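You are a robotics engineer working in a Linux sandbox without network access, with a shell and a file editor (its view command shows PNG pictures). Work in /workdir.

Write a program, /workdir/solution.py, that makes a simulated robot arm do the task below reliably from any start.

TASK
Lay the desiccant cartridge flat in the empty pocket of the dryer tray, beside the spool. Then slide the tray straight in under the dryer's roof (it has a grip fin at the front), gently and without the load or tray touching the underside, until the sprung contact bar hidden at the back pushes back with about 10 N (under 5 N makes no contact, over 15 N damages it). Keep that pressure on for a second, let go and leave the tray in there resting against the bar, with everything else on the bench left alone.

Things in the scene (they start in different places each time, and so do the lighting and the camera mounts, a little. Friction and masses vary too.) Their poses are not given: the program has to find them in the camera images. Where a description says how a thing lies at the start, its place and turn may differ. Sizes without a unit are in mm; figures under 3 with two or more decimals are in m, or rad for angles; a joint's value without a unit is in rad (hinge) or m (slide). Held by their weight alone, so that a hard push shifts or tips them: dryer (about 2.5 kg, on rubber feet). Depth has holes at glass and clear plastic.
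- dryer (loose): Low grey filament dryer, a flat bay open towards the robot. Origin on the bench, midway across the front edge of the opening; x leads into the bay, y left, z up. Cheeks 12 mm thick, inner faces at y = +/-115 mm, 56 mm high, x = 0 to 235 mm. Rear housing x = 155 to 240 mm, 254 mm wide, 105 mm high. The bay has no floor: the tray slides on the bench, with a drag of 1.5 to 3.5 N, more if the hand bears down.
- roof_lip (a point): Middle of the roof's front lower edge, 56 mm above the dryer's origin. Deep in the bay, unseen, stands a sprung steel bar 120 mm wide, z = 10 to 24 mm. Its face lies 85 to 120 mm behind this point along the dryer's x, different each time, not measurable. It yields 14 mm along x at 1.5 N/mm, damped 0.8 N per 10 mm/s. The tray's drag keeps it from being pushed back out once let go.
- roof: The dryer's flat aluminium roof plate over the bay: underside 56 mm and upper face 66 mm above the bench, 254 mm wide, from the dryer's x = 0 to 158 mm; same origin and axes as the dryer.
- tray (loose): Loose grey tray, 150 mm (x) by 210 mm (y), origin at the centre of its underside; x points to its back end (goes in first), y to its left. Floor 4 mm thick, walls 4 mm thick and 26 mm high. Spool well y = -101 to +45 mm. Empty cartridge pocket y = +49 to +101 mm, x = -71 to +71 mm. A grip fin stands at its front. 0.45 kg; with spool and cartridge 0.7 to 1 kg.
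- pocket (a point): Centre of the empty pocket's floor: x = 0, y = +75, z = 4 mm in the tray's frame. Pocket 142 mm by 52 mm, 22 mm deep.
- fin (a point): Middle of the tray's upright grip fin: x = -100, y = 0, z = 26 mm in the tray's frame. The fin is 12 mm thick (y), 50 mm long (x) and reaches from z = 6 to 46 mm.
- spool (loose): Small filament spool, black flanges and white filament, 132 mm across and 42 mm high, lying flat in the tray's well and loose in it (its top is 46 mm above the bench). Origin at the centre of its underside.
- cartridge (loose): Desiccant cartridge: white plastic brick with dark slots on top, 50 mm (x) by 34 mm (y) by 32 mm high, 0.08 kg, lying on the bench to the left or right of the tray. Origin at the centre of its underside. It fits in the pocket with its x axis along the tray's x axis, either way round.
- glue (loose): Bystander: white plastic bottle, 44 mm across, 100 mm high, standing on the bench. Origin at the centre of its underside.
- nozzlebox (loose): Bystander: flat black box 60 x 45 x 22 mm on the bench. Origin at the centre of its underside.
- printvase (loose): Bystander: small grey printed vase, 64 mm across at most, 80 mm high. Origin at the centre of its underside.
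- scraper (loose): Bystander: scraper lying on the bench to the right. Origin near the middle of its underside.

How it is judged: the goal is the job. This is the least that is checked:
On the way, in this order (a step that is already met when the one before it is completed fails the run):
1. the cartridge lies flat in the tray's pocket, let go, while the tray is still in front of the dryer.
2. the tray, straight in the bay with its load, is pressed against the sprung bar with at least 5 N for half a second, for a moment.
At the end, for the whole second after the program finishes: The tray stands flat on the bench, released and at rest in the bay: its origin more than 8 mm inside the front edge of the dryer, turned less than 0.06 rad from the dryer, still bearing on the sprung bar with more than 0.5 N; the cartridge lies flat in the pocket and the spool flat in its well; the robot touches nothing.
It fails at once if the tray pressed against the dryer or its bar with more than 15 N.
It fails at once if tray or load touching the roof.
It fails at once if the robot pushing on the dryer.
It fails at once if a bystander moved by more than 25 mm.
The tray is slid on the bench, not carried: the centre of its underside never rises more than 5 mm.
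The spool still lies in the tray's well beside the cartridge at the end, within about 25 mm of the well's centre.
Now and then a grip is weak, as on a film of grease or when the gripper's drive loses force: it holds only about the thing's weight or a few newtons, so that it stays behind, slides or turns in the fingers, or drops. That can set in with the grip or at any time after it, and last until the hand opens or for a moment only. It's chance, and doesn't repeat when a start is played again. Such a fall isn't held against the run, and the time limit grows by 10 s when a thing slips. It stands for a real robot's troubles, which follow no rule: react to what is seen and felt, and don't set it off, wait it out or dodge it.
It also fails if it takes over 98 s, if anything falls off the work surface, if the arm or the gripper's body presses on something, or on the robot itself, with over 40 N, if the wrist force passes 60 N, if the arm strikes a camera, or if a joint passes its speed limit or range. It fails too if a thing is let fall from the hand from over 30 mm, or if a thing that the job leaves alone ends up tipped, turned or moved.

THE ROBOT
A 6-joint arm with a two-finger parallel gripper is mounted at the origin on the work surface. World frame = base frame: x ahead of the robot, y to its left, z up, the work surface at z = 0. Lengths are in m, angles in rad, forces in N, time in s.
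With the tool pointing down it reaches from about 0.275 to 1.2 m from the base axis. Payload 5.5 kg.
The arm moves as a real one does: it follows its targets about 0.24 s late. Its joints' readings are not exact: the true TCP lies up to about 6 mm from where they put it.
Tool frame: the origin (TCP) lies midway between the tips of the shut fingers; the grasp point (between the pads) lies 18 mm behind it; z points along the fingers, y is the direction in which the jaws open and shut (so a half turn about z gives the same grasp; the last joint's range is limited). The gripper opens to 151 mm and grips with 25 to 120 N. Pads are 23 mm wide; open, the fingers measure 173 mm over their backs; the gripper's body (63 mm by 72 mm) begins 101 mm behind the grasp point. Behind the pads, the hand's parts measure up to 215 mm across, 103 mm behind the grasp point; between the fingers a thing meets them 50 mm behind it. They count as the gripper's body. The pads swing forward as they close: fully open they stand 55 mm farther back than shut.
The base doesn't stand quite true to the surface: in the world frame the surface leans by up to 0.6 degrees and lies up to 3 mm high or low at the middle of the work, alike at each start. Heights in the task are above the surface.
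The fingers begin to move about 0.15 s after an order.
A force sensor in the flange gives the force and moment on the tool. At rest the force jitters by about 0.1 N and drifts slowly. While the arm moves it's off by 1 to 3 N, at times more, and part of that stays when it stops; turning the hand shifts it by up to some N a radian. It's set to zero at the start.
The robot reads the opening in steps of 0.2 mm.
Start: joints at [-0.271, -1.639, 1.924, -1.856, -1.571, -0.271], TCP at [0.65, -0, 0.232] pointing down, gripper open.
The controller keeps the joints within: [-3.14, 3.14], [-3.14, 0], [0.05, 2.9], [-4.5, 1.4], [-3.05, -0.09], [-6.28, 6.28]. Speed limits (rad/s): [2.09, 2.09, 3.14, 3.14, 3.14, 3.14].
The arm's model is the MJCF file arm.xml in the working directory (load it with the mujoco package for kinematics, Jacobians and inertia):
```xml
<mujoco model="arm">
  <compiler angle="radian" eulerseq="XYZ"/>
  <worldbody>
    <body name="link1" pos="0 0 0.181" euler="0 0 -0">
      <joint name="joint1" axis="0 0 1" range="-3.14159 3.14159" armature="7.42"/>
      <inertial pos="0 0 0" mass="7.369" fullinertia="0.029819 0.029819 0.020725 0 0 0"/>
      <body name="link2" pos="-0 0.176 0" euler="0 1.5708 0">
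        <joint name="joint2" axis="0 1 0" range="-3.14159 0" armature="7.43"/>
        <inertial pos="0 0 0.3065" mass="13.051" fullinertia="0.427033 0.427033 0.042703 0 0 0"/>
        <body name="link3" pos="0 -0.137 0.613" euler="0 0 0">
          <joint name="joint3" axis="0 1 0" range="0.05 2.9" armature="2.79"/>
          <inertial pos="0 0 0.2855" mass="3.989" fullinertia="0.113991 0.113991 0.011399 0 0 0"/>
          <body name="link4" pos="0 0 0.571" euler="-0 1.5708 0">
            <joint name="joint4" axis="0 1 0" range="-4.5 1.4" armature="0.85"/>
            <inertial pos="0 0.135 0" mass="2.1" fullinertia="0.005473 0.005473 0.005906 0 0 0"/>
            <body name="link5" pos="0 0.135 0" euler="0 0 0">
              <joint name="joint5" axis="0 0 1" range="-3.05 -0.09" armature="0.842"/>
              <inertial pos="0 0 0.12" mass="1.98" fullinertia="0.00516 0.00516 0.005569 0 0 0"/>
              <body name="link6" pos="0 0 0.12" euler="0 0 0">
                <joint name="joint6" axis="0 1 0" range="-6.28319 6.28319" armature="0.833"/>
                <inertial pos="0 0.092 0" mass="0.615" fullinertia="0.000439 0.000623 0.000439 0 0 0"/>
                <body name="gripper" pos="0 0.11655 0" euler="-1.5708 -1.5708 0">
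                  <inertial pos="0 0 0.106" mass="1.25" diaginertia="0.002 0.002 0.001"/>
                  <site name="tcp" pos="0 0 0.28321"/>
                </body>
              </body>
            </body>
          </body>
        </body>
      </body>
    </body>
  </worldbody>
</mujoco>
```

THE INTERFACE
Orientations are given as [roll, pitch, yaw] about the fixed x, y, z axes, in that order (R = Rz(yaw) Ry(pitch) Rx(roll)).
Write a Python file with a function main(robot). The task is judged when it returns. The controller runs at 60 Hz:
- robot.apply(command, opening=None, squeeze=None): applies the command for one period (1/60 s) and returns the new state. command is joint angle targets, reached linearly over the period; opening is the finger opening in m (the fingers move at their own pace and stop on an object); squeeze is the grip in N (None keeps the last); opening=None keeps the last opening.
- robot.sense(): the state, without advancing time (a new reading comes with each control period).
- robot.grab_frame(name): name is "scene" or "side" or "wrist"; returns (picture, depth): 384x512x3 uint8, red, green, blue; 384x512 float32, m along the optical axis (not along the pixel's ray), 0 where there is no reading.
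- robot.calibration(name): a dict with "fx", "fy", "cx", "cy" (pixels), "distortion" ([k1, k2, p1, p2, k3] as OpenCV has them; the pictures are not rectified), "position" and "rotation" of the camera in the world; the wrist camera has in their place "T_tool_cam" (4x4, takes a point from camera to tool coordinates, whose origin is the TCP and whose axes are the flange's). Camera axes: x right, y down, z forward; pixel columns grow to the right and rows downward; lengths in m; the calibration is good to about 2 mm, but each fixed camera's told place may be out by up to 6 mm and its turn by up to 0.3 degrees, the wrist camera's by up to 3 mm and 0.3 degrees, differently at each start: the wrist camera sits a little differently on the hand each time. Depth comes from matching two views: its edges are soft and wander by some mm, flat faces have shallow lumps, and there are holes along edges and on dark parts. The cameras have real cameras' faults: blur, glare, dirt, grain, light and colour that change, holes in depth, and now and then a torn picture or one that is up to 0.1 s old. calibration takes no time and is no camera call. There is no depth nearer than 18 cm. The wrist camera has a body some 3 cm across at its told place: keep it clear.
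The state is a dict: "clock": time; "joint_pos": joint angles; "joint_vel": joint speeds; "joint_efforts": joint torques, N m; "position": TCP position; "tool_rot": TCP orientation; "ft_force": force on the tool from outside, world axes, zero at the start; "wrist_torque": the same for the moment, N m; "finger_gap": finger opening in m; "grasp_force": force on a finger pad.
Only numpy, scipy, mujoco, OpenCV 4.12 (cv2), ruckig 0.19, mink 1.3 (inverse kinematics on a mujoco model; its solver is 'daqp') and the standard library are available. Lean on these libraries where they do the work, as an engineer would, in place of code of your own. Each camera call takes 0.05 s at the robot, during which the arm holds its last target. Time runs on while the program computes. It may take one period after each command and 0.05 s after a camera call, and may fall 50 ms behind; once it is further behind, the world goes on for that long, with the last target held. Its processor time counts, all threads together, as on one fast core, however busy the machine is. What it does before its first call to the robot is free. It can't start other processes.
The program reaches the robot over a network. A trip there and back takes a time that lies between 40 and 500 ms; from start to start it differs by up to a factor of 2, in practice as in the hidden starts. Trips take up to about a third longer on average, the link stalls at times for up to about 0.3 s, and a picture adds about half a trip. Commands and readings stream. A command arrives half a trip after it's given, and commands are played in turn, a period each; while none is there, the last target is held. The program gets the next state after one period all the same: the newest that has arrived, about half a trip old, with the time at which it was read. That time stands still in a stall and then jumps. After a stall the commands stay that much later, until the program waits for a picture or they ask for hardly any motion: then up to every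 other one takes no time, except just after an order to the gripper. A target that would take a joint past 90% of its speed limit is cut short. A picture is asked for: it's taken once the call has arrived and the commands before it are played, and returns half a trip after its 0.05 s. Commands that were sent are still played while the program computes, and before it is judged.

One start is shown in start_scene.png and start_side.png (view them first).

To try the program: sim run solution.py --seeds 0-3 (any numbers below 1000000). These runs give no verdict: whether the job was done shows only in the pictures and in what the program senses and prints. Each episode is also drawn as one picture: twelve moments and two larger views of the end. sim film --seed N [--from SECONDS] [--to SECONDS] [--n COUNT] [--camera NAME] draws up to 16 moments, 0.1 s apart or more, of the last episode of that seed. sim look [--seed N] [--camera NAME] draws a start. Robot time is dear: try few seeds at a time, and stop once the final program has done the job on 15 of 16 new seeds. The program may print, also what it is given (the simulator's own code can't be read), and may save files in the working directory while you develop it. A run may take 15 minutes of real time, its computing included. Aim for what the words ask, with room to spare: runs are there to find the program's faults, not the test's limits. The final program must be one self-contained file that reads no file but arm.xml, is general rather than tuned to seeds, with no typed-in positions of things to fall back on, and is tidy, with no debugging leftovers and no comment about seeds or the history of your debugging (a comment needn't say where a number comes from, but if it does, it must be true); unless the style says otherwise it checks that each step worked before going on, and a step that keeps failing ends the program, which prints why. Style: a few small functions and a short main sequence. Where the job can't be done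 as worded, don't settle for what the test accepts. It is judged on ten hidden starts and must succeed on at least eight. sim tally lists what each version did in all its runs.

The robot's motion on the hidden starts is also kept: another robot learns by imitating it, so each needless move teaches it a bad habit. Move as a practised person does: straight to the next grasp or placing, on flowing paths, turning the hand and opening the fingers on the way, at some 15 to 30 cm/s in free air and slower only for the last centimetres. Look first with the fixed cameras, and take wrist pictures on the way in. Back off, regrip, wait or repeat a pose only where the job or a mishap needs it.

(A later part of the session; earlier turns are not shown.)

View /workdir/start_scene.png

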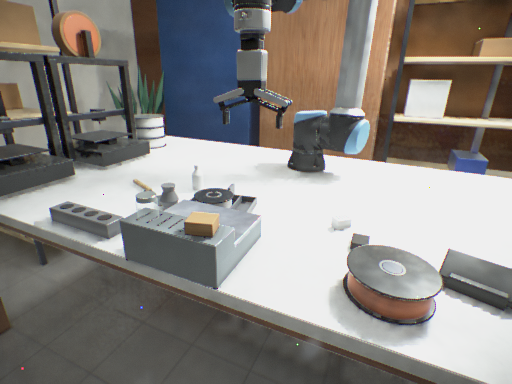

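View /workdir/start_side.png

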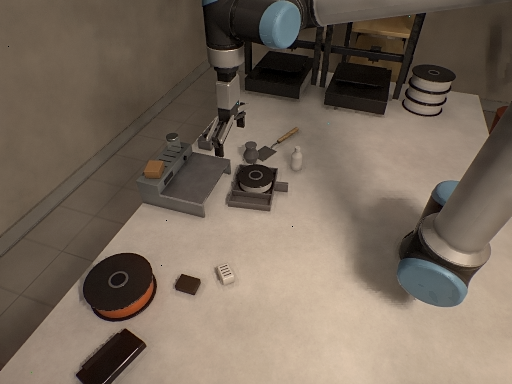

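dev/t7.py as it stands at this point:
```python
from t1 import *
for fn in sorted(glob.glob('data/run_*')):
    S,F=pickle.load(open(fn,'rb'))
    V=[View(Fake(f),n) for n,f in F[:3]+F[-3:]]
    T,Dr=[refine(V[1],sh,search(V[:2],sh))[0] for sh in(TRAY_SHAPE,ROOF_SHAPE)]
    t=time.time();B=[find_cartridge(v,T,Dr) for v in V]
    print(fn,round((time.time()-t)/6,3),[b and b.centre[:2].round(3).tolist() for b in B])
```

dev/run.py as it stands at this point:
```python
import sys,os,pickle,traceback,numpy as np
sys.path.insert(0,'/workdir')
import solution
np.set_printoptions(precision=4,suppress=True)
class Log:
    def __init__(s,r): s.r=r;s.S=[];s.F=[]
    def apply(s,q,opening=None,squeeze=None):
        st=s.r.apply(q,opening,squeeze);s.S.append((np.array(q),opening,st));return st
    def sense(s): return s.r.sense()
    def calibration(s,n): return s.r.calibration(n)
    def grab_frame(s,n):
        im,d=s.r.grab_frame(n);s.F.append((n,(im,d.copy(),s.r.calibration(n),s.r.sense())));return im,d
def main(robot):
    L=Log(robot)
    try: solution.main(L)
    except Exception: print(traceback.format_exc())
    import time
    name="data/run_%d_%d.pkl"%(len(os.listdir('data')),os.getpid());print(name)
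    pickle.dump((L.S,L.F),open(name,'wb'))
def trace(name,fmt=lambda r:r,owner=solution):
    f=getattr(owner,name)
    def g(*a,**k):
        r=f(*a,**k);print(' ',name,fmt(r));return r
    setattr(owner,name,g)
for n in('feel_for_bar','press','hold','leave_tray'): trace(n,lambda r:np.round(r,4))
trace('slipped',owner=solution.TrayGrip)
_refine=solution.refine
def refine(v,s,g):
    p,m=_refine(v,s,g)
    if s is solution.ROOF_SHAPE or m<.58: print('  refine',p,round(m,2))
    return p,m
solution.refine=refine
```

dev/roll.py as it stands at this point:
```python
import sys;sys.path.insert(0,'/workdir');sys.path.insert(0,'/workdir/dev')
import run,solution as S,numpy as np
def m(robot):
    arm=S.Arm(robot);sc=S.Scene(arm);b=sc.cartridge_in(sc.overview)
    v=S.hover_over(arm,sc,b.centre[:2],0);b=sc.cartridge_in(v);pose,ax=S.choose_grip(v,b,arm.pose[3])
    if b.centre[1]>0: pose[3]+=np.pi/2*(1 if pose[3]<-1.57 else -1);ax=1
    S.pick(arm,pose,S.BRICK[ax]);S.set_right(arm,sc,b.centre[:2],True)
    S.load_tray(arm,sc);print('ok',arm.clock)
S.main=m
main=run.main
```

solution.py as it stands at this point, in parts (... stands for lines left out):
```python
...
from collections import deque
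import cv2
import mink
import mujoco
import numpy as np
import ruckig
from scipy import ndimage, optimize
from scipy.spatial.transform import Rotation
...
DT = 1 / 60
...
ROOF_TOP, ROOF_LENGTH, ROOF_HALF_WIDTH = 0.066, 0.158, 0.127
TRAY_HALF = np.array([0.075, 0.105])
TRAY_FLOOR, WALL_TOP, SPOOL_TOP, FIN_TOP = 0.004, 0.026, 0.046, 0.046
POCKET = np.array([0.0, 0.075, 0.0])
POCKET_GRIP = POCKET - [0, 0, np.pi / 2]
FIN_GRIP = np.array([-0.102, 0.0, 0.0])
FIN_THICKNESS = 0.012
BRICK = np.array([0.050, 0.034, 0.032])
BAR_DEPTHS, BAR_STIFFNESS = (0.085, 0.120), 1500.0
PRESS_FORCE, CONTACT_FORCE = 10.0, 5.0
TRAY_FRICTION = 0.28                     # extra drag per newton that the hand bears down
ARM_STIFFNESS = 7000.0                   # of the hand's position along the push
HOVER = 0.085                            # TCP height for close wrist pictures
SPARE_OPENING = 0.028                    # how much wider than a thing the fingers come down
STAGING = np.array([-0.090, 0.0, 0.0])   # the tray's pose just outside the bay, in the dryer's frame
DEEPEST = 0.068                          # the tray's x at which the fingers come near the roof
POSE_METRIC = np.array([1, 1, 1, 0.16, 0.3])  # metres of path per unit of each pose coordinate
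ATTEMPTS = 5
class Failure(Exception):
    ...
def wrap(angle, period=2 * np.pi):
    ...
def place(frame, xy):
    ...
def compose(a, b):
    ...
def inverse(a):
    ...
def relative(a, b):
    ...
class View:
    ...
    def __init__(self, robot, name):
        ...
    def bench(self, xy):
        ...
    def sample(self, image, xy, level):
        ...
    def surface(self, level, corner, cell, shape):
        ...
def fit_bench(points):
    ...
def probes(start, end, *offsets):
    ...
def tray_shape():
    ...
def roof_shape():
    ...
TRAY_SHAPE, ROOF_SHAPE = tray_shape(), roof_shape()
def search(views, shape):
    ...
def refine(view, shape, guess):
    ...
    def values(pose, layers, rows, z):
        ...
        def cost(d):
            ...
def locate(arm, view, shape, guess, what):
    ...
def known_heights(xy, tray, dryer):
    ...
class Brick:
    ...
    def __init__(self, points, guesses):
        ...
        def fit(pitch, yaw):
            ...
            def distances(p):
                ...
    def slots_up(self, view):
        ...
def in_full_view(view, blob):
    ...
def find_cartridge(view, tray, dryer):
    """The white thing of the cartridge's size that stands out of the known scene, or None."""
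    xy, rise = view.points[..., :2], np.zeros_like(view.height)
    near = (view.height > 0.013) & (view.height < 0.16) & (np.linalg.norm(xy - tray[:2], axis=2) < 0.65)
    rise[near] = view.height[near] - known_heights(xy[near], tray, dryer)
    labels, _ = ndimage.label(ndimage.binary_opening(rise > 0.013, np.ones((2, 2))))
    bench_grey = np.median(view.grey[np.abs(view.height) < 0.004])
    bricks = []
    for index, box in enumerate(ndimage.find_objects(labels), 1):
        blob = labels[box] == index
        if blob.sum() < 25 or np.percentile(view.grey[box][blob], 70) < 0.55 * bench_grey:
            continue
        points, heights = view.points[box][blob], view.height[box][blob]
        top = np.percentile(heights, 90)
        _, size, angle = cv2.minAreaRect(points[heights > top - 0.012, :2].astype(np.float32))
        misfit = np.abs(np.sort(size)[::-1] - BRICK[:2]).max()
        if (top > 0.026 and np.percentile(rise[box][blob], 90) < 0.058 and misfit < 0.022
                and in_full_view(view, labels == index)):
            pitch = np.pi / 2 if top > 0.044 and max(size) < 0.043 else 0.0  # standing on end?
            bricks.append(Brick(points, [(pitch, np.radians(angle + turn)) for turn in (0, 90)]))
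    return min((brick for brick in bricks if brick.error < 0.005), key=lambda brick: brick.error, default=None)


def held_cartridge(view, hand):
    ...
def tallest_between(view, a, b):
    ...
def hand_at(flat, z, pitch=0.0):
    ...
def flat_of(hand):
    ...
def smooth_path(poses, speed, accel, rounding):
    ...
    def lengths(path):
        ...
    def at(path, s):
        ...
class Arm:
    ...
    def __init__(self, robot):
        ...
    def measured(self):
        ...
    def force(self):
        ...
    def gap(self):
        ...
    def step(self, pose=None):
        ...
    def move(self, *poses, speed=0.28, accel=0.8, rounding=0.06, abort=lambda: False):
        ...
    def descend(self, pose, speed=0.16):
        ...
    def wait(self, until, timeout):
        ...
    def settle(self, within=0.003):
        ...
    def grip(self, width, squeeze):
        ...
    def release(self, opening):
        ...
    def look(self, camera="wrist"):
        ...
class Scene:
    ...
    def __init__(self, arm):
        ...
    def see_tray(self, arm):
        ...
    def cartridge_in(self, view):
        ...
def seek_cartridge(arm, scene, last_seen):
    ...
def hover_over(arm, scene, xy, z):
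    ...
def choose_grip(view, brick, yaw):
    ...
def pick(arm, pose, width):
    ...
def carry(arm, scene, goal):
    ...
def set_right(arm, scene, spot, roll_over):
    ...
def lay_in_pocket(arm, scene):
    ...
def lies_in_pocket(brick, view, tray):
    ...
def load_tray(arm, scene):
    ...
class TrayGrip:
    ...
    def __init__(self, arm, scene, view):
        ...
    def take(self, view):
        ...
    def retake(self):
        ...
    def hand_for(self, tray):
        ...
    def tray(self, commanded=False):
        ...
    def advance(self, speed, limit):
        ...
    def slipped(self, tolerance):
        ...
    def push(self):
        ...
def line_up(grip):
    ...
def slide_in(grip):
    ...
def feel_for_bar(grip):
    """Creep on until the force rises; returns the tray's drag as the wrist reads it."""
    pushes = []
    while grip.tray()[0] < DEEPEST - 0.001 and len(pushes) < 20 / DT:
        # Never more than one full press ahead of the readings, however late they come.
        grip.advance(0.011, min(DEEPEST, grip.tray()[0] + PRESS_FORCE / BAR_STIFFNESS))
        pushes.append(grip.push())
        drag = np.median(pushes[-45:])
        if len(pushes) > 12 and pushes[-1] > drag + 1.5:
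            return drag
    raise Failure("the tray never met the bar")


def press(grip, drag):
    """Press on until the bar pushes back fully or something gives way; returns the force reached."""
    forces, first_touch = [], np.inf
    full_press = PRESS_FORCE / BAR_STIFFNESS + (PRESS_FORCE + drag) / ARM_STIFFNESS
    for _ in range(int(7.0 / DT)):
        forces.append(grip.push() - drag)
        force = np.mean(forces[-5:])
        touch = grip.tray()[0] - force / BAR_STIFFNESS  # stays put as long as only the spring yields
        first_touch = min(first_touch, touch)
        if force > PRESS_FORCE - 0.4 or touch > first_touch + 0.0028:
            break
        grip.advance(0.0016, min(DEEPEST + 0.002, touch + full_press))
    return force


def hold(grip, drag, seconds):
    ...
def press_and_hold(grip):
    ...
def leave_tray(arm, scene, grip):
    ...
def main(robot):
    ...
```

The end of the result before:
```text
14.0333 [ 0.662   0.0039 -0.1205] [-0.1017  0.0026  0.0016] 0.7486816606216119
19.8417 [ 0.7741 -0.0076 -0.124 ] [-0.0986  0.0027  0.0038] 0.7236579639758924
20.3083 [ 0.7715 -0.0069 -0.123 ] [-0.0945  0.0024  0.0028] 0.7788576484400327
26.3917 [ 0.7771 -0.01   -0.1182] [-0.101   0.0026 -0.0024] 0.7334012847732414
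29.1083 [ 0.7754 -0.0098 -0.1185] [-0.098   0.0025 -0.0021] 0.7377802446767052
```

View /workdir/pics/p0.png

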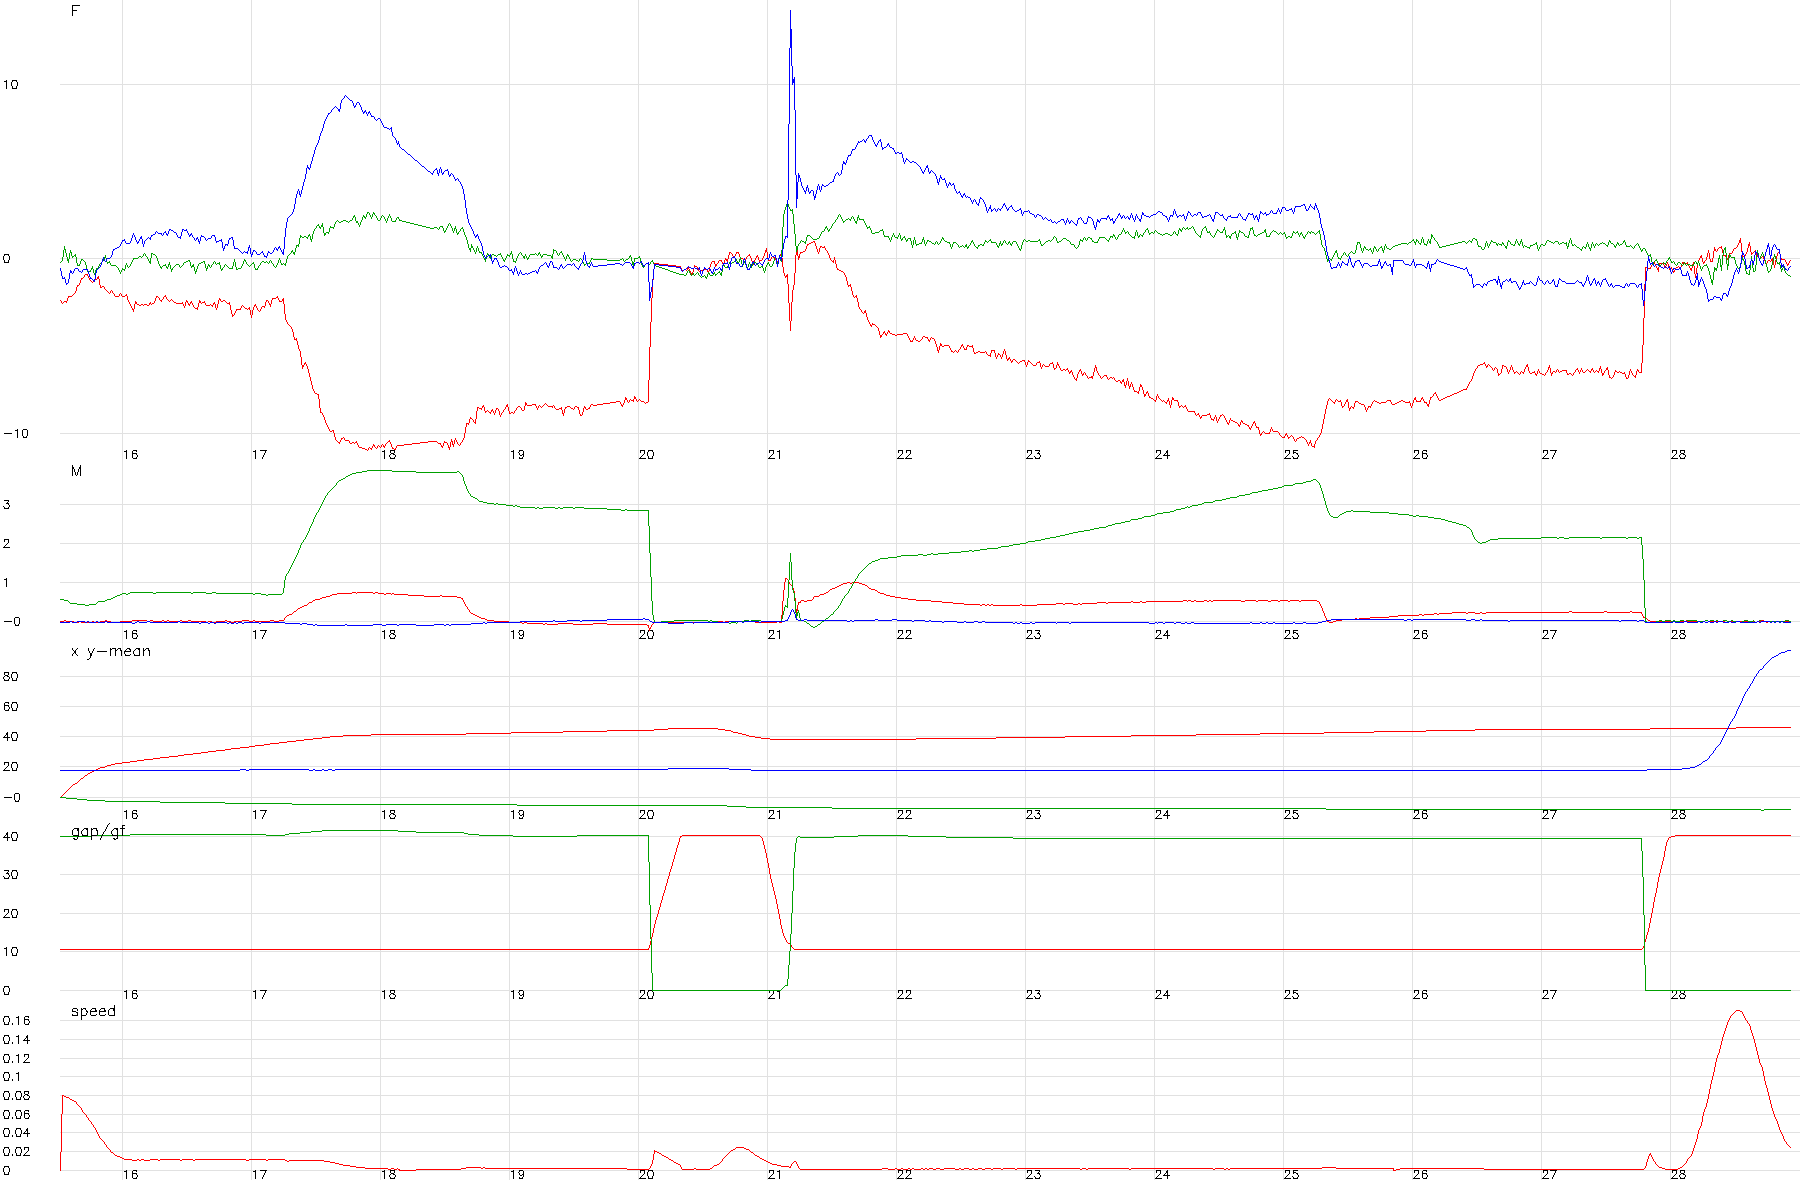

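```bash
cd /workdir; python - <<'E'
s=open('solution.py').read()
s=s.replace("grip.advance(0.011,","grip.advance(0.009,").replace("first_touch + 0.0028","first_touch + 0.0023")
s=s.replace('''    return min((brick for brick in bricks if brick.error < 0.005), key=lambda brick: brick.error, default=None)''','''    bricks = [brick for brick in bricks if brick.error < 0.001 + 0.003 * np.linalg.norm(brick.centre - view.eye)]
    return min(bricks, key=lambda brick: brick.error, default=None)''')
open('solution.py','w').write(s)
E
python dev/t7.py | cut -c1-80 | grep -vc '\[\['; cat solution.py | sed -n '1,45p;205,470p'
```

```bash
cd /workdir; sed -n '470,800p' solution.py
```

```text
0
"""Lay the desiccant cartridge in the dryer tray, then slide the tray in against the sprung bar.

Flat poses are (x, y, yaw); hand poses are (x, y, z, yaw, pitch), with the fingers straight down
at pitch 0. Units: m, rad, N, s.
"""
from collections import deque

import cv2
import mink
import mujoco
import numpy as np
import ruckig
from scipy import ndimage, optimize
from scipy.spatial.transform import Rotation

cv2.setNumThreads(1)
DT = 1 / 60

# The things' dimensions.
ROOF_TOP, ROOF_LENGTH, ROOF_HALF_WIDTH = 0.066, 0.158, 0.127
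TRAY_HALF = np.array([0.075, 0.105])
TRAY_FLOOR, WALL_TOP, SPOOL_TOP, FIN_TOP = 0.004, 0.026, 0.046, 0.046
POCKET = np.array([0.0, 0.075, 0.0])
POCKET_GRIP = POCKET - [0, 0, np.pi / 2]
FIN_GRIP = np.array([-0.102, 0.0, 0.0])
FIN_THICKNESS = 0.012
BRICK = np.array([0.050, 0.034, 0.032])
BAR_DEPTHS, BAR_STIFFNESS = (0.085, 0.120), 1500.0
PRESS_FORCE, CONTACT_FORCE = 10.0, 5.0

TRAY_FRICTION = 0.28                     # extra drag per newton that the hand bears down
ARM_STIFFNESS = 7000.0                   # of the hand's position along the push
HOVER = 0.085                            # TCP height for close wrist pictures
SPARE_OPENING = 0.028                    # how much wider than a thing the fingers come down
STAGING = np.array([-0.090, 0.0, 0.0])   # the tray's pose just outside the bay, in the dryer's frame
DEEPEST = 0.068                          # the tray's x at which the fingers come near the roof
POSE_METRIC = np.array([1, 1, 1, 0.16, 0.3])  # metres of path per unit of each pose coordinate
ATTEMPTS = 5


class Failure(Exception):
    """A step that cannot be completed."""


# ---------------------------------------------------------------- flat geometry
    return pose, -fit.fun / max(weight, 0.3 * full)


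def locate(arm, view, shape, guess, what):
    """Pose of a shape in a wrist view; a picture that matches poorly is taken again."""
    for _ in range(3):
        pose, match = refine(view, shape, guess)
        if match > 0.45:
            return pose
        view = arm.look()
        guess = search([view], shape)
    raise Failure(f"cannot make out the {what}")


def known_heights(xy, tray, dryer):
    """Height of the tray, its spool or the dryer over points xy, each with a small margin."""
    x, y = place(inverse(tray), xy).T
    height = np.where((np.abs(x) < 0.085) & (np.abs(y) < 0.115), WALL_TOP - 0.008, 0.0)
    height[np.hypot(x, y + 0.028) < 0.080] = SPOOL_TOP
    height[(np.abs(x + 0.1) < 0.035) & (np.abs(y) < 0.016)] = FIN_TOP
    x, y = place(inverse(dryer), xy).T
    height[(x > -0.012) & (np.abs(y) < ROOF_HALF_WIDTH + 0.015)] = ROOF_TOP
    height[x > ROOF_LENGTH - 0.02] = np.inf
    return height


class Brick:
    """The cartridge, as a box fitted to points on its surface from the best of some (pitch, yaw) guesses."""

    def __init__(self, points, guesses):
        points = points[::max(1, len(points) // 300)]
        top = np.percentile(points[:, 2], 90)
        middle = points[points[:, 2] > top - 0.005, :2].mean(axis=0)

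        def fit(pitch, yaw):
            guess = Rotation.from_euler("yz", [pitch, yaw])

            def distances(p):
                axes = (Rotation.from_rotvec(p[3:]) * guess).as_matrix()
                beyond = np.abs((points - p[:3]) @ axes) - BRICK / 2
                return np.linalg.norm(np.maximum(beyond, 0), axis=1) + np.minimum(beyond.max(axis=1), 0)

            start = [*middle, top - np.abs(guess.as_matrix()[2]) @ BRICK / 2, 0, 0, 0]
            result = optimize.least_squares(distances, start, loss="soft_l1", f_scale=0.001,
                                            x_scale=[1, 1, 1, 40, 40, 40], max_nfev=15)
            axes = (Rotation.from_rotvec(result.x[3:]) * guess).as_matrix()
            return np.abs(result.fun).mean(), result.x[:3], axes

        self.error, self.centre, self.axes = min((fit(*guess) for guess in guesses), key=lambda f: f[0])
        self.flat = np.array([*self.centre[:2], np.arctan2(self.axes[1, 0], self.axes[0, 0])])
        self.half_height = np.abs(self.axes[2]) @ BRICK / 2
        self.up = np.argmax(np.abs(self.axes[2]))
        self.tilt = np.arccos(min(1.0, abs(self.axes[2, self.up])))

    def slots_up(self, view):
        """Whether the upper face shows the dark slots."""
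        if self.up == 0:
            return False
        face = self.centre + self.axes[:, self.up] * np.sign(self.axes[2, self.up]) * BRICK[self.up] / 2
        along, across = np.mgrid[-0.02:0.02:0.001, -0.007:0.007:0.002][..., None]
        grid = face + along * self.axes[:, 0] + across * self.axes[:, 3 - self.up]
        stripes = view.sample(view.grey, grid[..., :2], grid[..., 2] - view.bench(grid[..., :2])).mean(axis=1)
        return np.percentile(1 - stripes / ndimage.grey_closing(stripes, 9), 80) > 0.08


def in_full_view(view, blob):
    """Whether a blob's outline is mostly visible, not cut off by the picture's edge, a hole or the hand."""
    blob, hidden = np.pad(blob, 4), np.pad(~(view.height < 0.085), 4, constant_values=True)
    return hidden[ndimage.binary_dilation(blob, iterations=4) & ~blob].mean() < 0.33


def find_cartridge(view, tray, dryer):
    """The white thing of the cartridge's size that stands out of the known scene, or None."""
    xy, rise = view.points[..., :2], np.zeros_like(view.height)
    near = (view.height > 0.013) & (view.height < 0.16) & (np.linalg.norm(xy - tray[:2], axis=2) < 0.65)
    rise[near] = view.height[near] - known_heights(xy[near], tray, dryer)
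    labels, _ = ndimage.label(ndimage.binary_opening(rise > 0.013, np.ones((2, 2))))
    bench_grey = np.median(view.grey[np.abs(view.height) < 0.004])
    bricks = []
    for index, box in enumerate(ndimage.find_objects(labels), 1):
        blob = labels[box] == index
        if blob.sum() < 25 or np.percentile(view.grey[box][blob], 70) < 0.55 * bench_grey:
            continue
        points, heights = view.points[box][blob], view.height[box][blob]
        top = np.percentile(heights, 90)
        _, size, angle = cv2.minAreaRect(points[heights > top - 0.012, :2].astype(np.float32))
        misfit = np.abs(np.sort(size)[::-1] - BRICK[:2]).max()
        if (top > 0.026 and np.percentile(rise[box][blob], 90) < 0.058 and misfit < 0.022
                and in_full_view(view, labels == index)):
            pitch = np.pi / 2 if top > 0.044 and max(size) < 0.043 else 0.0  # standing on end?
            bricks.append(Brick(points, [(pitch, np.radians(angle + turn)) for turn in (0, 90)]))
    bricks = [brick for brick in bricks if brick.error < 0.001 + 0.003 * np.linalg.norm(brick.centre - view.eye)]
    return min(bricks, key=lambda brick: brick.error, default=None)


def held_cartridge(view, hand):
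    """The cartridge between the fingers, or None."""
    points = view.points.reshape(-1, 3)
    points = points[np.abs(points[:, 2] - hand[2] - 0.008) < 0.028]
    x, y = place(inverse(flat_of(hand)), points[:, :2]).T
    if np.count_nonzero(np.hypot(x, y) < 0.015) < 300:
        return None
    return Brick(points[(np.abs(x) < 0.035) & (np.abs(y) < 0.022)], [(0, hand[3] + np.pi / 2)])


def tallest_between(view, a, b):
    """Height of the tallest thing on the bench along the way from a to b."""
    standing = ndimage.binary_opening((view.height > 0.02) & (view.height < 0.14), np.ones((3, 3)))
    xy, way = view.points[standing, :2] - a[:2], b[:2] - a[:2]
    along = np.clip(xy @ way / max(way @ way, 1e-9), 0, 1)
    heights = view.height[standing][np.linalg.norm(xy - np.outer(along, way), axis=1) < 0.07]
    return np.sort(heights)[-5] if len(heights) > 5 else 0.0


# ---------------------------------------------------------------- moving

def hand_at(flat, z, pitch=0.0):
    return np.array([flat[0], flat[1], z, flat[2], pitch])


def flat_of(hand):
    return hand[[0, 1, 3]]


def smooth_path(poses, speed, accel, rounding):
    """One pose per period along a polyline with rounded corners, from rest to rest."""
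    def lengths(path):
        return np.r_[0, np.cumsum(np.linalg.norm(np.diff(path, axis=0) * POSE_METRIC, axis=1))]

    def at(path, s):
        return np.array([np.interp(s, lengths(path), column) for column in path.T]).T

    path = np.array(poses, float)
    if lengths(path)[-1] < 1e-5:
        return path[-1:]
    window = int(rounding / 0.001) | 1
    path = at(path, np.arange(-window, lengths(path)[-1] / 0.001 + window + 1) * 0.001)
    path = ndimage.uniform_filter1d(path, window, axis=0, mode="nearest")
    limits, timing = ruckig.InputParameter(1), ruckig.Trajectory(1)
    limits.target_position = [lengths(path)[-1]]
    limits.max_velocity, limits.max_acceleration, limits.max_jerk = [speed], [accel], [8 * accel]
    ruckig.Ruckig(1).calculate(limits, timing)
    times = np.arange(1, np.ceil(timing.duration / DT) + 1) * DT
    return at(path, [timing.at_time(min(t, timing.duration))[0][0] for t in times])


class Arm:
    """Streams hand poses to the robot."""

    def __init__(self, robot):
        self.ik = mink.Configuration(mujoco.MjModel.from_xml_path("arm.xml"))
        self.task = mink.FrameTask("tcp", "site", position_cost=1.0, orientation_cost=0.5)
        self.robot, self.state = robot, robot.sense()
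        self.ik.update(np.array(self.state["joint_pos"]))
        self.pose = np.array([*self.state["position"], self.state["tool_rot"][2], 0.0])
        self.forces = deque([self.state["ft_force"]], maxlen=5)
        self.opening = self.squeeze = None
        self.rest_force = None  # while set, the hand yields up and down to keep this vertical force
        self.lift = 0.0         # how far it has yielded

    @property
    def measured(self):
        _, pitch, yaw = self.state["tool_rot"]
        position = np.array(self.state["position"]) - [0, 0, self.lift]
        return np.array([*position, self.pose[3] + wrap(yaw - self.pose[3]), pitch])

    @property
    def force(self):
        """The wrist force without the brief spikes of a jolt in the gripper."""
        return np.median(self.forces, axis=0)

    @property
    def gap(self):
        return self.state["finger_gap"]

    def step(self, pose=None):
        """Command a pose (the last one by default) for one period."""
        if pose is not None:
            self.pose = np.array(pose, float)
        if self.rest_force is not None:
            self.lift = np.clip(self.lift + 1e-4 * (self.force[2] - self.rest_force) * DT, -0.004, 0.003)
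        turn = mink.SO3.from_rpy_radians(np.pi, self.pose[4], self.pose[3])
        self.task.set_target(mink.SE3.from_rotation_and_translation(turn, self.pose[:3] + [0, 0, self.lift]))
        for _ in range(2):
            self.ik.integrate_inplace(mink.solve_ik(self.ik, [self.task], DT, "daqp", 1e-8), DT)
        before, self.state = self.state, self.robot.apply(self.ik.q.copy(), self.opening, self.squeeze)
        if self.state["clock"] > before["clock"]:
            self.forces.append(self.state["ft_force"])

    def move(self, *poses, speed=0.28, accel=0.8, rounding=0.06, abort=lambda: False):
        """Pass through poses without stopping; False if abort() cut the move short."""
        for pose in smooth_path([self.pose, *poses], speed, accel, rounding):
            self.step(pose)
            if abort():
                return False
        return True

    def descend(self, pose, speed=0.16):
        """Line up over a pose and come down on it; False if something was in the way."""
        free = self.force[2]
        over = pose + [0, 0, max(0.0, 0.55 * (self.pose[2] - pose[2])), 0, 0]
        if not self.move(over, pose, speed=speed, accel=0.5, rounding=0.03, abort=lambda: self.force[2] > free + 10):
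            self.step(self.measured)
            return False
        return True

    def wait(self, until, timeout):
        for _ in range(int(timeout / DT)):
            if until():
                return True
            self.step()
        return False

    def settle(self, within=0.003):
        """Let the arm catch up with its target."""
        self.wait(lambda: np.linalg.norm((self.measured - self.pose) * POSE_METRIC) < within, 1.0)

    def grip(self, width, squeeze):
        """Close the fingers, slowly at the end; True if they stop on something of about this width."""
        self.settle(0.008)
        self.squeeze = squeeze
        while self.opening > width - 0.004:
            self.opening -= DT * (0.2 if self.opening > width + 0.007 else 0.05)
            self.step()
        self.opening = 0.0
        self.wait(lambda: self.state["grasp_force"] > squeeze / 2 or self.gap < 0.002, 0.8)
        return abs(self.gap - width) < 0.006

    def release(self, opening):
        self.opening, self.rest_force = opening, None
        self.pose[2], self.lift = self.pose[2] + self.lift, 0.0
        free = min(self.gap + 0.004, opening - 0.003)
        if not self.wait(lambda: self.gap > free, 2.0):
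            raise Failure("the fingers do not open")

    def look(self, camera="wrist"):
        self.settle()
        view = View(self.robot, camera)
        self.state = self.robot.sense()
        return view


# ---------------------------------------------------------------- the job

class Scene:
    """What is known of the bench: a first overview, and the poses of the tray and the dryer."""

    def __init__(self, arm):
        self.overview, close = arm.look("side"), arm.look()
        self.slope = close.plane[:2]
        self.tray = locate(arm, close, TRAY_SHAPE, search([self.overview, close], TRAY_SHAPE), "tray")
        self.dryer = locate(arm, close, ROOF_SHAPE, search([self.overview, close], ROOF_SHAPE), "dryer")

    def see_tray(self, arm):
        """Take a wrist picture, update the tray's pose from it, and return it."""
        view = arm.look()
        self.tray = locate(arm, view, TRAY_SHAPE, self.tray, "tray")
        return view

    def cartridge_in(self, view):
        return find_cartridge(view, self.tray, self.dryer)


def seek_cartridge(arm, scene, last_seen):
    """Find the cartridge from where the hand is or, failing that, from high over the way it was taken."""
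    vantage = hand_at([*((last_seen + scene.tray[:2]) / 2 - [0.08, 0]), 0], 0.23)
```

```text
    vantage = hand_at([*((last_seen + scene.tray[:2]) / 2 - [0.08, 0]), 0], 0.23)
    for move_up in (False, True):
        if move_up:
            arm.move(arm.pose + [0, 0, 0.04, 0, 0], vantage)
        for camera in ("wrist", "side", "scene"):
            brick = scene.cartridge_in(arm.look(camera))
            if brick:
                return brick
    raise Failure("cannot find the cartridge")


def hover_over(arm, scene, xy, z):
    """Go over a place with the jaws along the pocket, and take a picture."""
    arm.opening, flat = BRICK[0] + SPARE_OPENING, np.array([*xy, scene.tray[2] - np.pi / 2])
    arm.move(hand_at(flat, max(HOVER, z, tallest_between(scene.overview, xy, xy) + 0.02)))
    return arm.look()


def choose_grip(view, brick, yaw):
    """Hand pose and box axis of a grip with room for the fingers. By the ends is best: that fits the pocket."""
    for axis in np.argsort(np.abs(brick.axes[2]) - [0.2, 0, 0])[:2]:
        heading = np.arctan2(brick.axes[1, axis], brick.axes[0, axis]) + np.pi / 2
        flat = np.array([*brick.centre[:2], yaw + wrap(heading - yaw, np.pi)])
        points = view.points[view.points[..., 2] < brick.centre[2] + 0.045]
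        x, y = np.abs(place(inverse(flat), points[:, :2]).T)
        under = points[(x < 0.016) & (np.abs(y - BRICK[axis] / 2 - 0.017) < 0.011), 2]
        z = max(brick.centre[2] - 0.008, np.percentile(under, 97) + 0.002 if len(under) else 0)
        if z < brick.centre[2] + 0.004:
            return hand_at(flat, z), axis
    raise Failure("there is no room for the fingers around the cartridge")


def pick(arm, pose, width):
    hover, arm.opening = arm.pose[2], width + SPARE_OPENING
    if arm.descend(pose) and arm.grip(width, 30):
        return True
    arm.release(width + SPARE_OPENING)
    arm.move(hand_at(flat_of(arm.pose), hover))
    return False


def carry(arm, scene, goal):
    """Lift the cartridge and take it over goal; False if it is lost on the way."""
    start, width = flat_of(arm.pose), arm.gap
    z = max(HOVER, arm.pose[2] + 0.035, tallest_between(scene.overview, start, goal) + 0.035)
    if arm.move(hand_at(start, z), hand_at(goal, z), abort=lambda: arm.gap < width - 0.008):
        return True
    arm.move(hand_at(flat_of(arm.pose), z))
    return False


def set_right(arm, scene, spot, roll_over):
    """Put a badly fallen cartridge on a free spot, so steeply if asked that it rolls a quarter turn."""
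    flat = np.array([*spot, scene.tray[2] - np.pi / 2])
    if carry(arm, scene, flat):
        over, bench = arm.pose.copy(), arm.look().bench(spot)
        pitch = -1.1 if roll_over else 0.0
        arm.move(hand_at(flat, bench + 0.06, pitch), speed=0.2)
        arm.descend(hand_at(flat, bench + 0.024, pitch), speed=0.08)
        arm.settle()
        arm.release(arm.gap + SPARE_OPENING)
        arm.move(hand_at(flat, bench + 0.07, pitch), over, speed=0.2)


def lay_in_pocket(arm, scene):
    """Carry the cartridge over the pocket, see how it sits in the fingers, and set it down."""
    if not carry(arm, scene, compose(scene.tray, POCKET_GRIP)):
        return False
    view = scene.see_tray(arm)
    brick = held_cartridge(view, arm.measured)
    if not brick or arm.gap < BRICK[0] - 0.008:
        return False
    offset = relative(flat_of(arm.measured), brick.flat)[0]
    hang = arm.measured[2] - (brick.centre[2] - brick.half_height)
    flat = compose(compose(scene.tray, POCKET_GRIP), np.array([-offset, 0, 0]))
    arm.descend(hand_at(flat, view.bench(flat[:2]) + TRAY_FLOOR + hang + 0.001), speed=0.12)
    arm.settle(0.005)
    arm.release(BRICK[0] + 0.014)
    return True


def lies_in_pocket(brick, view, tray):
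    x, y, yaw = relative(compose(tray, POCKET), brick.flat)
    rise = brick.centre[2] - view.bench(brick.flat[:2]) - TRAY_FLOOR - BRICK[2] / 2
    return (abs(x) < 0.05 and abs(y) < 0.012 and abs(wrap(yaw, np.pi)) < 0.45
            and abs(rise) < 0.004 and brick.tilt < 0.12)


def load_tray(arm, scene):
    """Put the cartridge in the pocket. Ends over the fin, and returns the picture taken there."""
    brick = scene.cartridge_in(scene.overview) or seek_cartridge(arm, scene, scene.tray[:2])
    free_spot = brick.centre[:2]
    for _ in range(2 * ATTEMPTS):
        brick = brick or seek_cartridge(arm, scene, free_spot)
        view = hover_over(arm, scene, brick.centre[:2], brick.centre[2] + 0.065)
        seen, brick = scene.cartridge_in(view), None
        if not seen:
            continue
        upright = seen.slots_up(view)
        if not (upright and lies_in_pocket(seen, view, scene.tray)):
            pose, axis = choose_grip(view, seen, arm.pose[3])
            if not pick(arm, pose, BRICK[axis]):
                print("The fingers did not get hold of the cartridge.")
                continue
            if axis != 0 or not upright:
                print("The cartridge has fallen badly; setting it right.")
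                set_right(arm, scene, free_spot, roll_over=not upright)
                continue
            if not lay_in_pocket(arm, scene):
                print("The cartridge has slipped out of the fingers.")
                arm.release(BRICK[0] + SPARE_OPENING)
                continue
        arm.move(hand_at(flat_of(arm.pose), HOVER), hand_at(compose(scene.tray, FIN_GRIP), HOVER))
        view = scene.see_tray(arm)
        brick = scene.cartridge_in(view)
        if brick and lies_in_pocket(brick, view, scene.tray) and brick.slots_up(view):
            return view
        print("The cartridge does not lie flat in the pocket.")
    raise Failure("the cartridge would not go into the pocket")


class TrayGrip:
    """The hand's hold on the fin. Tray poses here are in the dryer's frame."""

    def __init__(self, arm, scene, view):
        self.arm, self.scene = arm, scene
        self.take(view)

    def take(self, view):
        arm, fin = self.arm, compose(self.scene.tray, FIN_GRIP)
        self.held, self.anchor = FIN_GRIP, hand_at(fin, view.bench(fin[:2]) + 0.015)
        arm.opening, self.rest_force = FIN_THICKNESS + SPARE_OPENING, arm.force[2] + 1.0
        if not arm.descend(self.anchor):
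            raise Failure("something is in the way at the fin")
        if not arm.grip(FIN_THICKNESS, 40):
            raise Failure("the fingers missed the fin")
        arm.rest_force = self.rest_force

    def retake(self):
        print("The fin has slipped; gripping it afresh.")
        self.arm.release(FIN_THICKNESS + SPARE_OPENING)
        self.take(self.scene.see_tray(self.arm))

    def hand_for(self, tray):
        flat = compose(compose(self.scene.dryer, np.asarray(tray, float)), self.held)
        return hand_at(flat, self.anchor[2] + (flat[:2] - self.anchor[:2]) @ self.scene.slope)

    def tray(self, commanded=False):
        """Where the tray is, or is being sent, if it has not slipped."""
        hand = self.arm.pose if commanded else self.arm.measured
        return relative(self.scene.dryer, compose(flat_of(hand), inverse(self.held)))

    def advance(self, speed, limit):
        """One period's push straight into the bay, not past x = limit."""
        x = self.tray(commanded=True)[0]
        self.arm.step(self.hand_for([max(x, min(x + speed * DT, limit)), 0, 0]))

    def slipped(self, tolerance):
        """Look at the tray: has it shifted or turned in the fingers since the last look?"""
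        self.scene.tray = compose(self.scene.dryer, self.tray(commanded=True))
        self.scene.see_tray(self.arm)
        before, self.held = self.held, relative(self.scene.tray, flat_of(self.arm.measured))
        along, _, turn = np.abs(self.held - before)
        return along > tolerance or turn > 0.04 or abs(self.arm.gap - FIN_THICKNESS) > 0.005

    def push(self):
        """The wrist's force into the bay, less the drag that comes of bearing down."""
        force, yaw = self.arm.force, self.scene.dryer[2]
        return -force[:2] @ [np.cos(yaw), np.sin(yaw)] - TRAY_FRICTION * (force[2] - self.rest_force)


def line_up(grip):
    """Slide the tray square in front of the opening, keeping its corners off the dryer."""
    for _ in range(ATTEMPTS):
        way = np.linspace(grip.tray(), STAGING, 12)
        reach = np.abs(np.c_[np.cos(way[:, 2]), np.sin(way[:, 2])]) @ TRAY_HALF
        way[:, 0] = np.minimum(way[:, 0], STAGING[0] + TRAY_HALF[0] - reach)
        grip.arm.move(*map(grip.hand_for, way), speed=0.13, accel=0.4, rounding=0.02)
        if grip.slipped(0.005):
            grip.retake()
        elif np.all(np.abs(grip.tray()[1:]) < [0.006, 0.03]):
            return
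    raise Failure("the tray would not line up with the bay")


def slide_in(grip):
    """Slide in to just short of where the bar can be."""
    mouth, short = STAGING + [0.012, 0, 0], [BAR_DEPTHS[0] - TRAY_HALF[0] - 0.005, 0, 0]
    idle = grip.push()
    if not grip.arm.move(grip.hand_for(mouth), grip.hand_for(short), speed=0.08, accel=0.3, rounding=0.012,
                         abort=lambda: grip.push() > idle + 10):
        grip.arm.move(grip.hand_for(grip.tray() - [0.005, 0, 0]))
        raise Failure("the tray catches on its way in")


def feel_for_bar(grip):
    """Creep on until the force rises; returns the tray's drag as the wrist reads it."""
    pushes = []
    while grip.tray()[0] < DEEPEST - 0.001 and len(pushes) < 20 / DT:
        # Never more than one full press ahead of the readings, however late they come.
        grip.advance(0.009, min(DEEPEST, grip.tray()[0] + PRESS_FORCE / BAR_STIFFNESS))
        pushes.append(grip.push())
        drag = np.median(pushes[-45:])
        if len(pushes) > 12 and pushes[-1] > drag + 1.5:
            return drag
    raise Failure("the tray never met the bar")


def press(grip, drag):
    """Press on until the bar pushes back fully or something gives way; returns the force reached."""
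    forces, first_touch = [], np.inf
    full_press = PRESS_FORCE / BAR_STIFFNESS + (PRESS_FORCE + drag) / ARM_STIFFNESS
    for _ in range(int(7.0 / DT)):
        forces.append(grip.push() - drag)
        force = np.mean(forces[-5:])
        touch = grip.tray()[0] - force / BAR_STIFFNESS  # stays put as long as only the spring yields
        first_touch = min(first_touch, touch)
        if force > PRESS_FORCE - 0.4 or touch > first_touch + 0.0023:
            break
        grip.advance(0.0016, min(DEEPEST + 0.002, touch + full_press))
    return force


def hold(grip, drag, seconds):
    """Keep still; returns the least and the mean force against the bar."""
    grip.arm.rest_force, forces = None, []
    for _ in range(int(seconds / DT)):
        grip.arm.step()
        forces.append(grip.push() - drag)
    return ndimage.uniform_filter1d(forces, 9).min(), np.mean(forces)


def press_and_hold(grip):
    """Press the bar for a second; returns the force that was kept on it.

    If the force stops rising while the fin stays put in the fingers, the dryer itself is sliding:
    pushing on would only shove it along the bench, so the force it bears is held instead.
    """
    drag = feel_for_bar(grip)
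    for _ in range(ATTEMPTS):
        reached = press(grip, drag)
        if reached < PRESS_FORCE - 1 and grip.slipped(0.0015):
            grip.retake()
        elif reached < 3:  # too little to be the bar
            drag = feel_for_bar(grip)
        else:
            least, force = hold(grip, drag, 1.15)
            if least > reached - 2 or not grip.slipped(0.001):
                return force
            grip.retake()
    raise Failure("the pressure on the bar could not be kept up")


def leave_tray(arm, scene, grip):
    """Let go, rise clear and check how the tray stands; returns its depth and the dryer's shift."""
    scene.tray = compose(scene.dryer, grip.tray())
    arm.release(FIN_THICKNESS + SPARE_OPENING)
    arm.move(hand_at(flat_of(arm.pose), HOVER + 0.015))
    dryer = locate(arm, scene.see_tray(arm), ROOF_SHAPE, scene.dryer, "dryer")
    depth, _, yaw = relative(dryer, scene.tray)
    if depth < 0.008 or abs(yaw) > 0.06:
        raise Failure("the tray does not stand straight and deep in the bay")
    return depth, relative(scene.dryer, dryer)[0]


def main(robot):
    arm = Arm(robot)
    try:
        scene = Scene(arm)
        view = load_tray(arm, scene)
        grip = TrayGrip(arm, scene, view)
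        line_up(grip)
        slide_in(grip)
        force = press_and_hold(grip)
        depth, shift = leave_tray(arm, scene, grip)
    except Failure as failure:
        print(f"Stopped: {failure}.")
        return
    print(f"The tray stands {depth * 1000:.0f} mm inside the bay; the bar was held at about {force:.1f} N.")
    if force < PRESS_FORCE - 1.5:
        print(f"That is short of {PRESS_FORCE:.0f} N: the dryer began to slide (by {shift * 1000:.0f} mm)."
              + (" The contact may not have been made." if force < CONTACT_FORCE + 0.5 else ""))
```

```bash
cd /workdir; python - <<'E'
s=open('solution.py').read()
def between(a,b,new):
    global s
    i=s.index(a);j=s.index(b,i);s=s[:i]+new+s[j:]
def rep(a,b):
    global s
    assert a in s,a
    s=s.replace(a,b)
between("# The things' dimensions.","class Failure",'''# The things, each in its own frame.
ROOF_TOP, ROOF_LENGTH, ROOF_HALF_WIDTH = 0.066, 0.158, 0.127
BAR_NEAREST, BAR_STIFFNESS = 0.085, 1500.0
TRAY_HALF = np.array([0.075, 0.105])
TRAY_FLOOR, WALL_TOP, SPOOL_TOP, FIN_TOP, FIN_THICKNESS = 0.004, 0.026, 0.046, 0.046, 0.012
POCKET = np.array([0.0, 0.075, 0.0])
BRICK = np.array([0.050, 0.034, 0.032])       # the cartridge

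# How the job is done.
PRESS_FORCE, CONTACT_FORCE = 10.0, 5.0
POCKET_GRIP = POCKET - [0, 0, np.pi / 2]      # the hand over the pocket, its camera over the spool
FIN_GRIP = np.array([-0.102, 0.0, 0.0])       # the hand on the fin
STAGING = np.array([-0.090, 0.0, 0.0])        # the tray just outside the bay, in the dryer's frame
DEEPEST = 0.068                               # the tray's x at which the fingers come near the roof
HOVER = 0.085                                 # TCP height for close wrist pictures
SPARE_OPENING = 0.028                         # how much wider than a thing the fingers come down
TRAY_FRICTION = 0.28                          # extra drag per newton that the hand bears down
ARM_STIFFNESS = 7000.0                        # of the hand's position along the push
POSE_METRIC = np.array([1, 1, 1, 0.16, 0.3])  # metres of path per unit of each pose coordinate
ATTEMPTS = 5


''')
rep("BAR_DEPTHS[0]","BAR_NEAREST")
rep('''        self.opening = self.squeeze = None
''','''        self.opening = self.squeeze = None
        self.held_width = 0.0   # of the thing in the fingers
''')
rep('''    def step(self, pose=None):''','''    def dropped(self):
        return self.gap < self.held_width - 0.008

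    def step(self, pose=None):''')
between("    def descend(","    def wait(",'''    def descend(self, pose, speed=0.16):
        """Line up over a pose and come down on it; stops and returns False on a bump or a drop."""
        free = self.force[2]
        over = pose + [0, 0, max(0.0, 0.55 * (self.pose[2] - pose[2])), 0, 0]
        arrived = self.move(over, pose, speed=speed, accel=0.5, rounding=0.03,
                            abort=lambda: self.force[2] > free + 10 or self.dropped())
        if not arrived:
            self.step(self.measured)
        return arrived

''')
rep('''        return abs(self.gap - width) < 0.006
''','''        self.held_width = self.gap
        return abs(self.gap - width) < 0.006
''')
rep("self.opening, self.rest_force = opening, None","self.opening, self.held_width, self.rest_force = opening, 0.0, None")
rep('''        """Take a wrist picture, update the tray's pose from it, and return it."""''','''        """Update the tray's pose from a new wrist picture, and return the picture."""''')
rep("np.percentile(under, 97) + 0.002 if len(under) else 0)\n        if z < brick.centre[2] + 0.004:","np.percentile(under, 97) - 0.002 if len(under) else 0)\n        if z < brick.centre[2] + 0.005:")
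rep("start, width = flat_of(arm.pose), arm.gap","start = flat_of(arm.pose)")
rep("abort=lambda: arm.gap < width - 0.008):\n        return True\n    arm.move(hand_at(flat_of(arm.pose), z))","abort=arm.dropped):\n        return True\n    arm.move(hand_at(flat_of(arm.pose), z))")
rep("if not brick or arm.gap < BRICK[0] - 0.008:","if not brick or arm.dropped():")
rep('''    arm.descend(hand_at(flat, view.bench(flat[:2]) + TRAY_FLOOR + hang + 0.001), speed=0.12)
    arm.settle(0.005)
''','''    if arm.descend(hand_at(flat, view.bench(flat[:2]) + TRAY_FLOOR + hang + 0.001), speed=0.10):
        arm.settle(0.005)
''')
rep('''        arm.release(arm.gap + SPARE_OPENING)
''','''        arm.release(arm.held_width + SPARE_OPENING)
''')
rep('''def pick(arm, pose, width):
''','''def pick(arm, pose, width):
    """Come down and grip; on a miss, go back up and return False."""
''')
between("def lies_in_pocket","class TrayGrip",'''def lies_in_pocket(brick, view, tray):
    x, y, yaw = relative(compose(tray, POCKET), brick.flat)
    rise = brick.centre[2] - view.bench(brick.flat[:2]) - TRAY_FLOOR - BRICK[2] / 2
    return (abs(x) < 0.05 and abs(y) < 0.012 and abs(wrap(yaw, np.pi)) < 0.45
            and abs(rise) < 0.004 and brick.tilt < 0.12 and brick.slots_up(view))


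def fetch_cartridge(arm, scene, xyz, free_spot):
    """One try at getting the cartridge from about xyz into the pocket; returns what went wrong, or None."""
    view = hover_over(arm, scene, xyz[:2], xyz[2] + 0.065)
    brick = scene.cartridge_in(view)
    if not brick:
        return "is not where it was seen"
    if lies_in_pocket(brick, view, scene.tray):
        return None
    upright = brick.slots_up(view)
    pose, axis = choose_grip(view, brick, arm.pose[3])
    if not pick(arm, pose, BRICK[axis]):
        return "was missed by the fingers"
    if axis != 0 or not upright:
        set_right(arm, scene, free_spot, roll_over=not upright)
        return "lay badly and has been put down anew"
    if not lay_in_pocket(arm, scene):
        arm.release(BRICK[0] + SPARE_OPENING)
        return "has slipped out of the fingers"
    return None


def load_tray(arm, scene):
    """Put the cartridge in the pocket. Ends over the fin, and returns the picture taken there."""
    brick = scene.cartridge_in(scene.overview) or seek_cartridge(arm, scene, scene.tray[:2])
    free_spot = brick.centre[:2]
    for _ in range(2 * ATTEMPTS):
        brick = brick or seek_cartridge(arm, scene, free_spot)
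        trouble, brick = fetch_cartridge(arm, scene, brick.centre, free_spot), None
        if not trouble:
            arm.move(hand_at(flat_of(arm.pose), HOVER), hand_at(compose(scene.tray, FIN_GRIP), HOVER))
            view = scene.see_tray(arm)
            brick = scene.cartridge_in(view)
            if brick and lies_in_pocket(brick, view, scene.tray):
                return view
        print(f"The cartridge {trouble or 'does not lie flat in the pocket'}.")
    raise Failure("the cartridge would not go into the pocket")


''')
rep('''        self.arm, self.scene = arm, scene
''','''        self.arm, self.scene = arm, scene
        self.bar_forces = []  # one for each period spent pressing
''')
rep('''

def line_up(''','''
    def bar_force(self, drag):
        self.bar_forces.append(self.push() - drag)
        return np.mean(self.bar_forces[-5:])


def line_up(''')
between("def press(","def press_and_hold",'''def press(grip, drag):
    """Press on until the bar pushes back fully or something gives way; returns the force reached."""
    first_touch = np.inf
    full_press = PRESS_FORCE / BAR_STIFFNESS + (PRESS_FORCE + drag) / ARM_STIFFNESS
    grip.bar_forces.clear()
    for _ in range(int(7.0 / DT)):
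        force = grip.bar_force(drag)
        touch = grip.tray()[0] - force / BAR_STIFFNESS  # stays put as long as only the spring yields
        first_touch = min(first_touch, touch)
        if force > PRESS_FORCE - 0.4 or touch > first_touch + 0.0023:
            break
        grip.advance(0.0016, min(DEEPEST + 0.002, touch + full_press))
    return force


def hold(grip, drag, seconds):
    """Keep still; returns the least and the mean force against the bar."""
    grip.arm.rest_force, forces = None, []
    for _ in range(int(seconds / DT)):
        grip.arm.step()
        forces.append(grip.bar_force(drag))
    return min(forces), np.mean(forces)


''')
rep("grip.slipped(0.0015)","grip.slipped(0.002)");rep("grip.slipped(0.001)","grip.slipped(0.002)")
s=s[:s.index("def main")]+'''def report(force, bar_forces, depth, shift):
    in_contact = np.count_nonzero(np.array(bar_forces) > CONTACT_FORCE) * DT
    print(f"The tray stands {depth * 1000:.0f} mm inside the bay. The bar was held at about {force:.1f} N "
          f"(at most {max(bar_forces):.1f} N, over {CONTACT_FORCE:.0f} N for {in_contact:.1f} s).")
    if force < PRESS_FORCE - 1:
        print(f"That is short of {PRESS_FORCE:.0f} N: the dryer began to slide, by about {shift * 1000:.0f} mm.")
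    if force < CONTACT_FORCE + 0.5:
        print("The dryer bears too little for the contact to be sure.")


def main(robot):
    arm = Arm(robot)
    try:
        scene = Scene(arm)
        view = load_tray(arm, scene)
        grip = TrayGrip(arm, scene, view)
        line_up(grip)
        slide_in(grip)
        force = press_and_hold(grip)
        depth, shift = leave_tray(arm, scene, grip)
        report(force, grip.bar_forces, depth, shift)
    except Failure as failure:
        print(f"Stopped: {failure}.")
'''
open('solution.py','w').write(s)
E
cat > dev/drop2.py <<'E'
import sys;sys.path.insert(0,'/workdir');sys.path.insert(0,'/workdir/dev')
import run,solution as S,numpy as np
# dev only: let the cartridge fall while it is being lowered
orig=S.held_cartridge;A={}
ini=S.Arm.__init__
def init(a,r): ini(a,r);A['a']=a
S.Arm.__init__=init
def held(v,h):
    arm=A['a']
    if 'k' not in A:
        A['k']=0;step=arm.robot.apply
        def apply(q,o=None,s=None):
            A['k']+=1
            return step(q,.053 if 8<A['k']<20 else o,s)
        arm.robot.apply=apply
    return orig(v,h)
S.held_cartridge=held
main=run.main
E
sim run dev/drop2.py --seeds 1
```

```text
seed 1: ran (22.7 s, 0.21 s of it while the program computed)
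  peaks (forces smoothed over 0.04 s; joint_speed as a share of its limit): {'wrist_N': 10.98, 'joint_speed': 0.54}
  printed:
      refine [0.7561 0.0561 0.0496] 0.93
      slipped False
      feel_for_bar 2.318
      press 4.3581
      slipped False
      hold [4.356  4.5901]
      refine [0.7572 0.0564 0.0558] 0.94
      leave_tray [0.0208 0.0011]
    The tray stands 21 mm inside the bay. The bar was held at about 4.6 N (at most 4.7 N, over 5 N for 0.0 s).
    That is short of 10 N: the dryer began to slide, by about 1 mm.
    The dryer bears too little for the contact to be sure.
    data/run_36_5027.pkl
seed 1 drawn, picture: /workdir/pics/film_37_1.png
1 run
```

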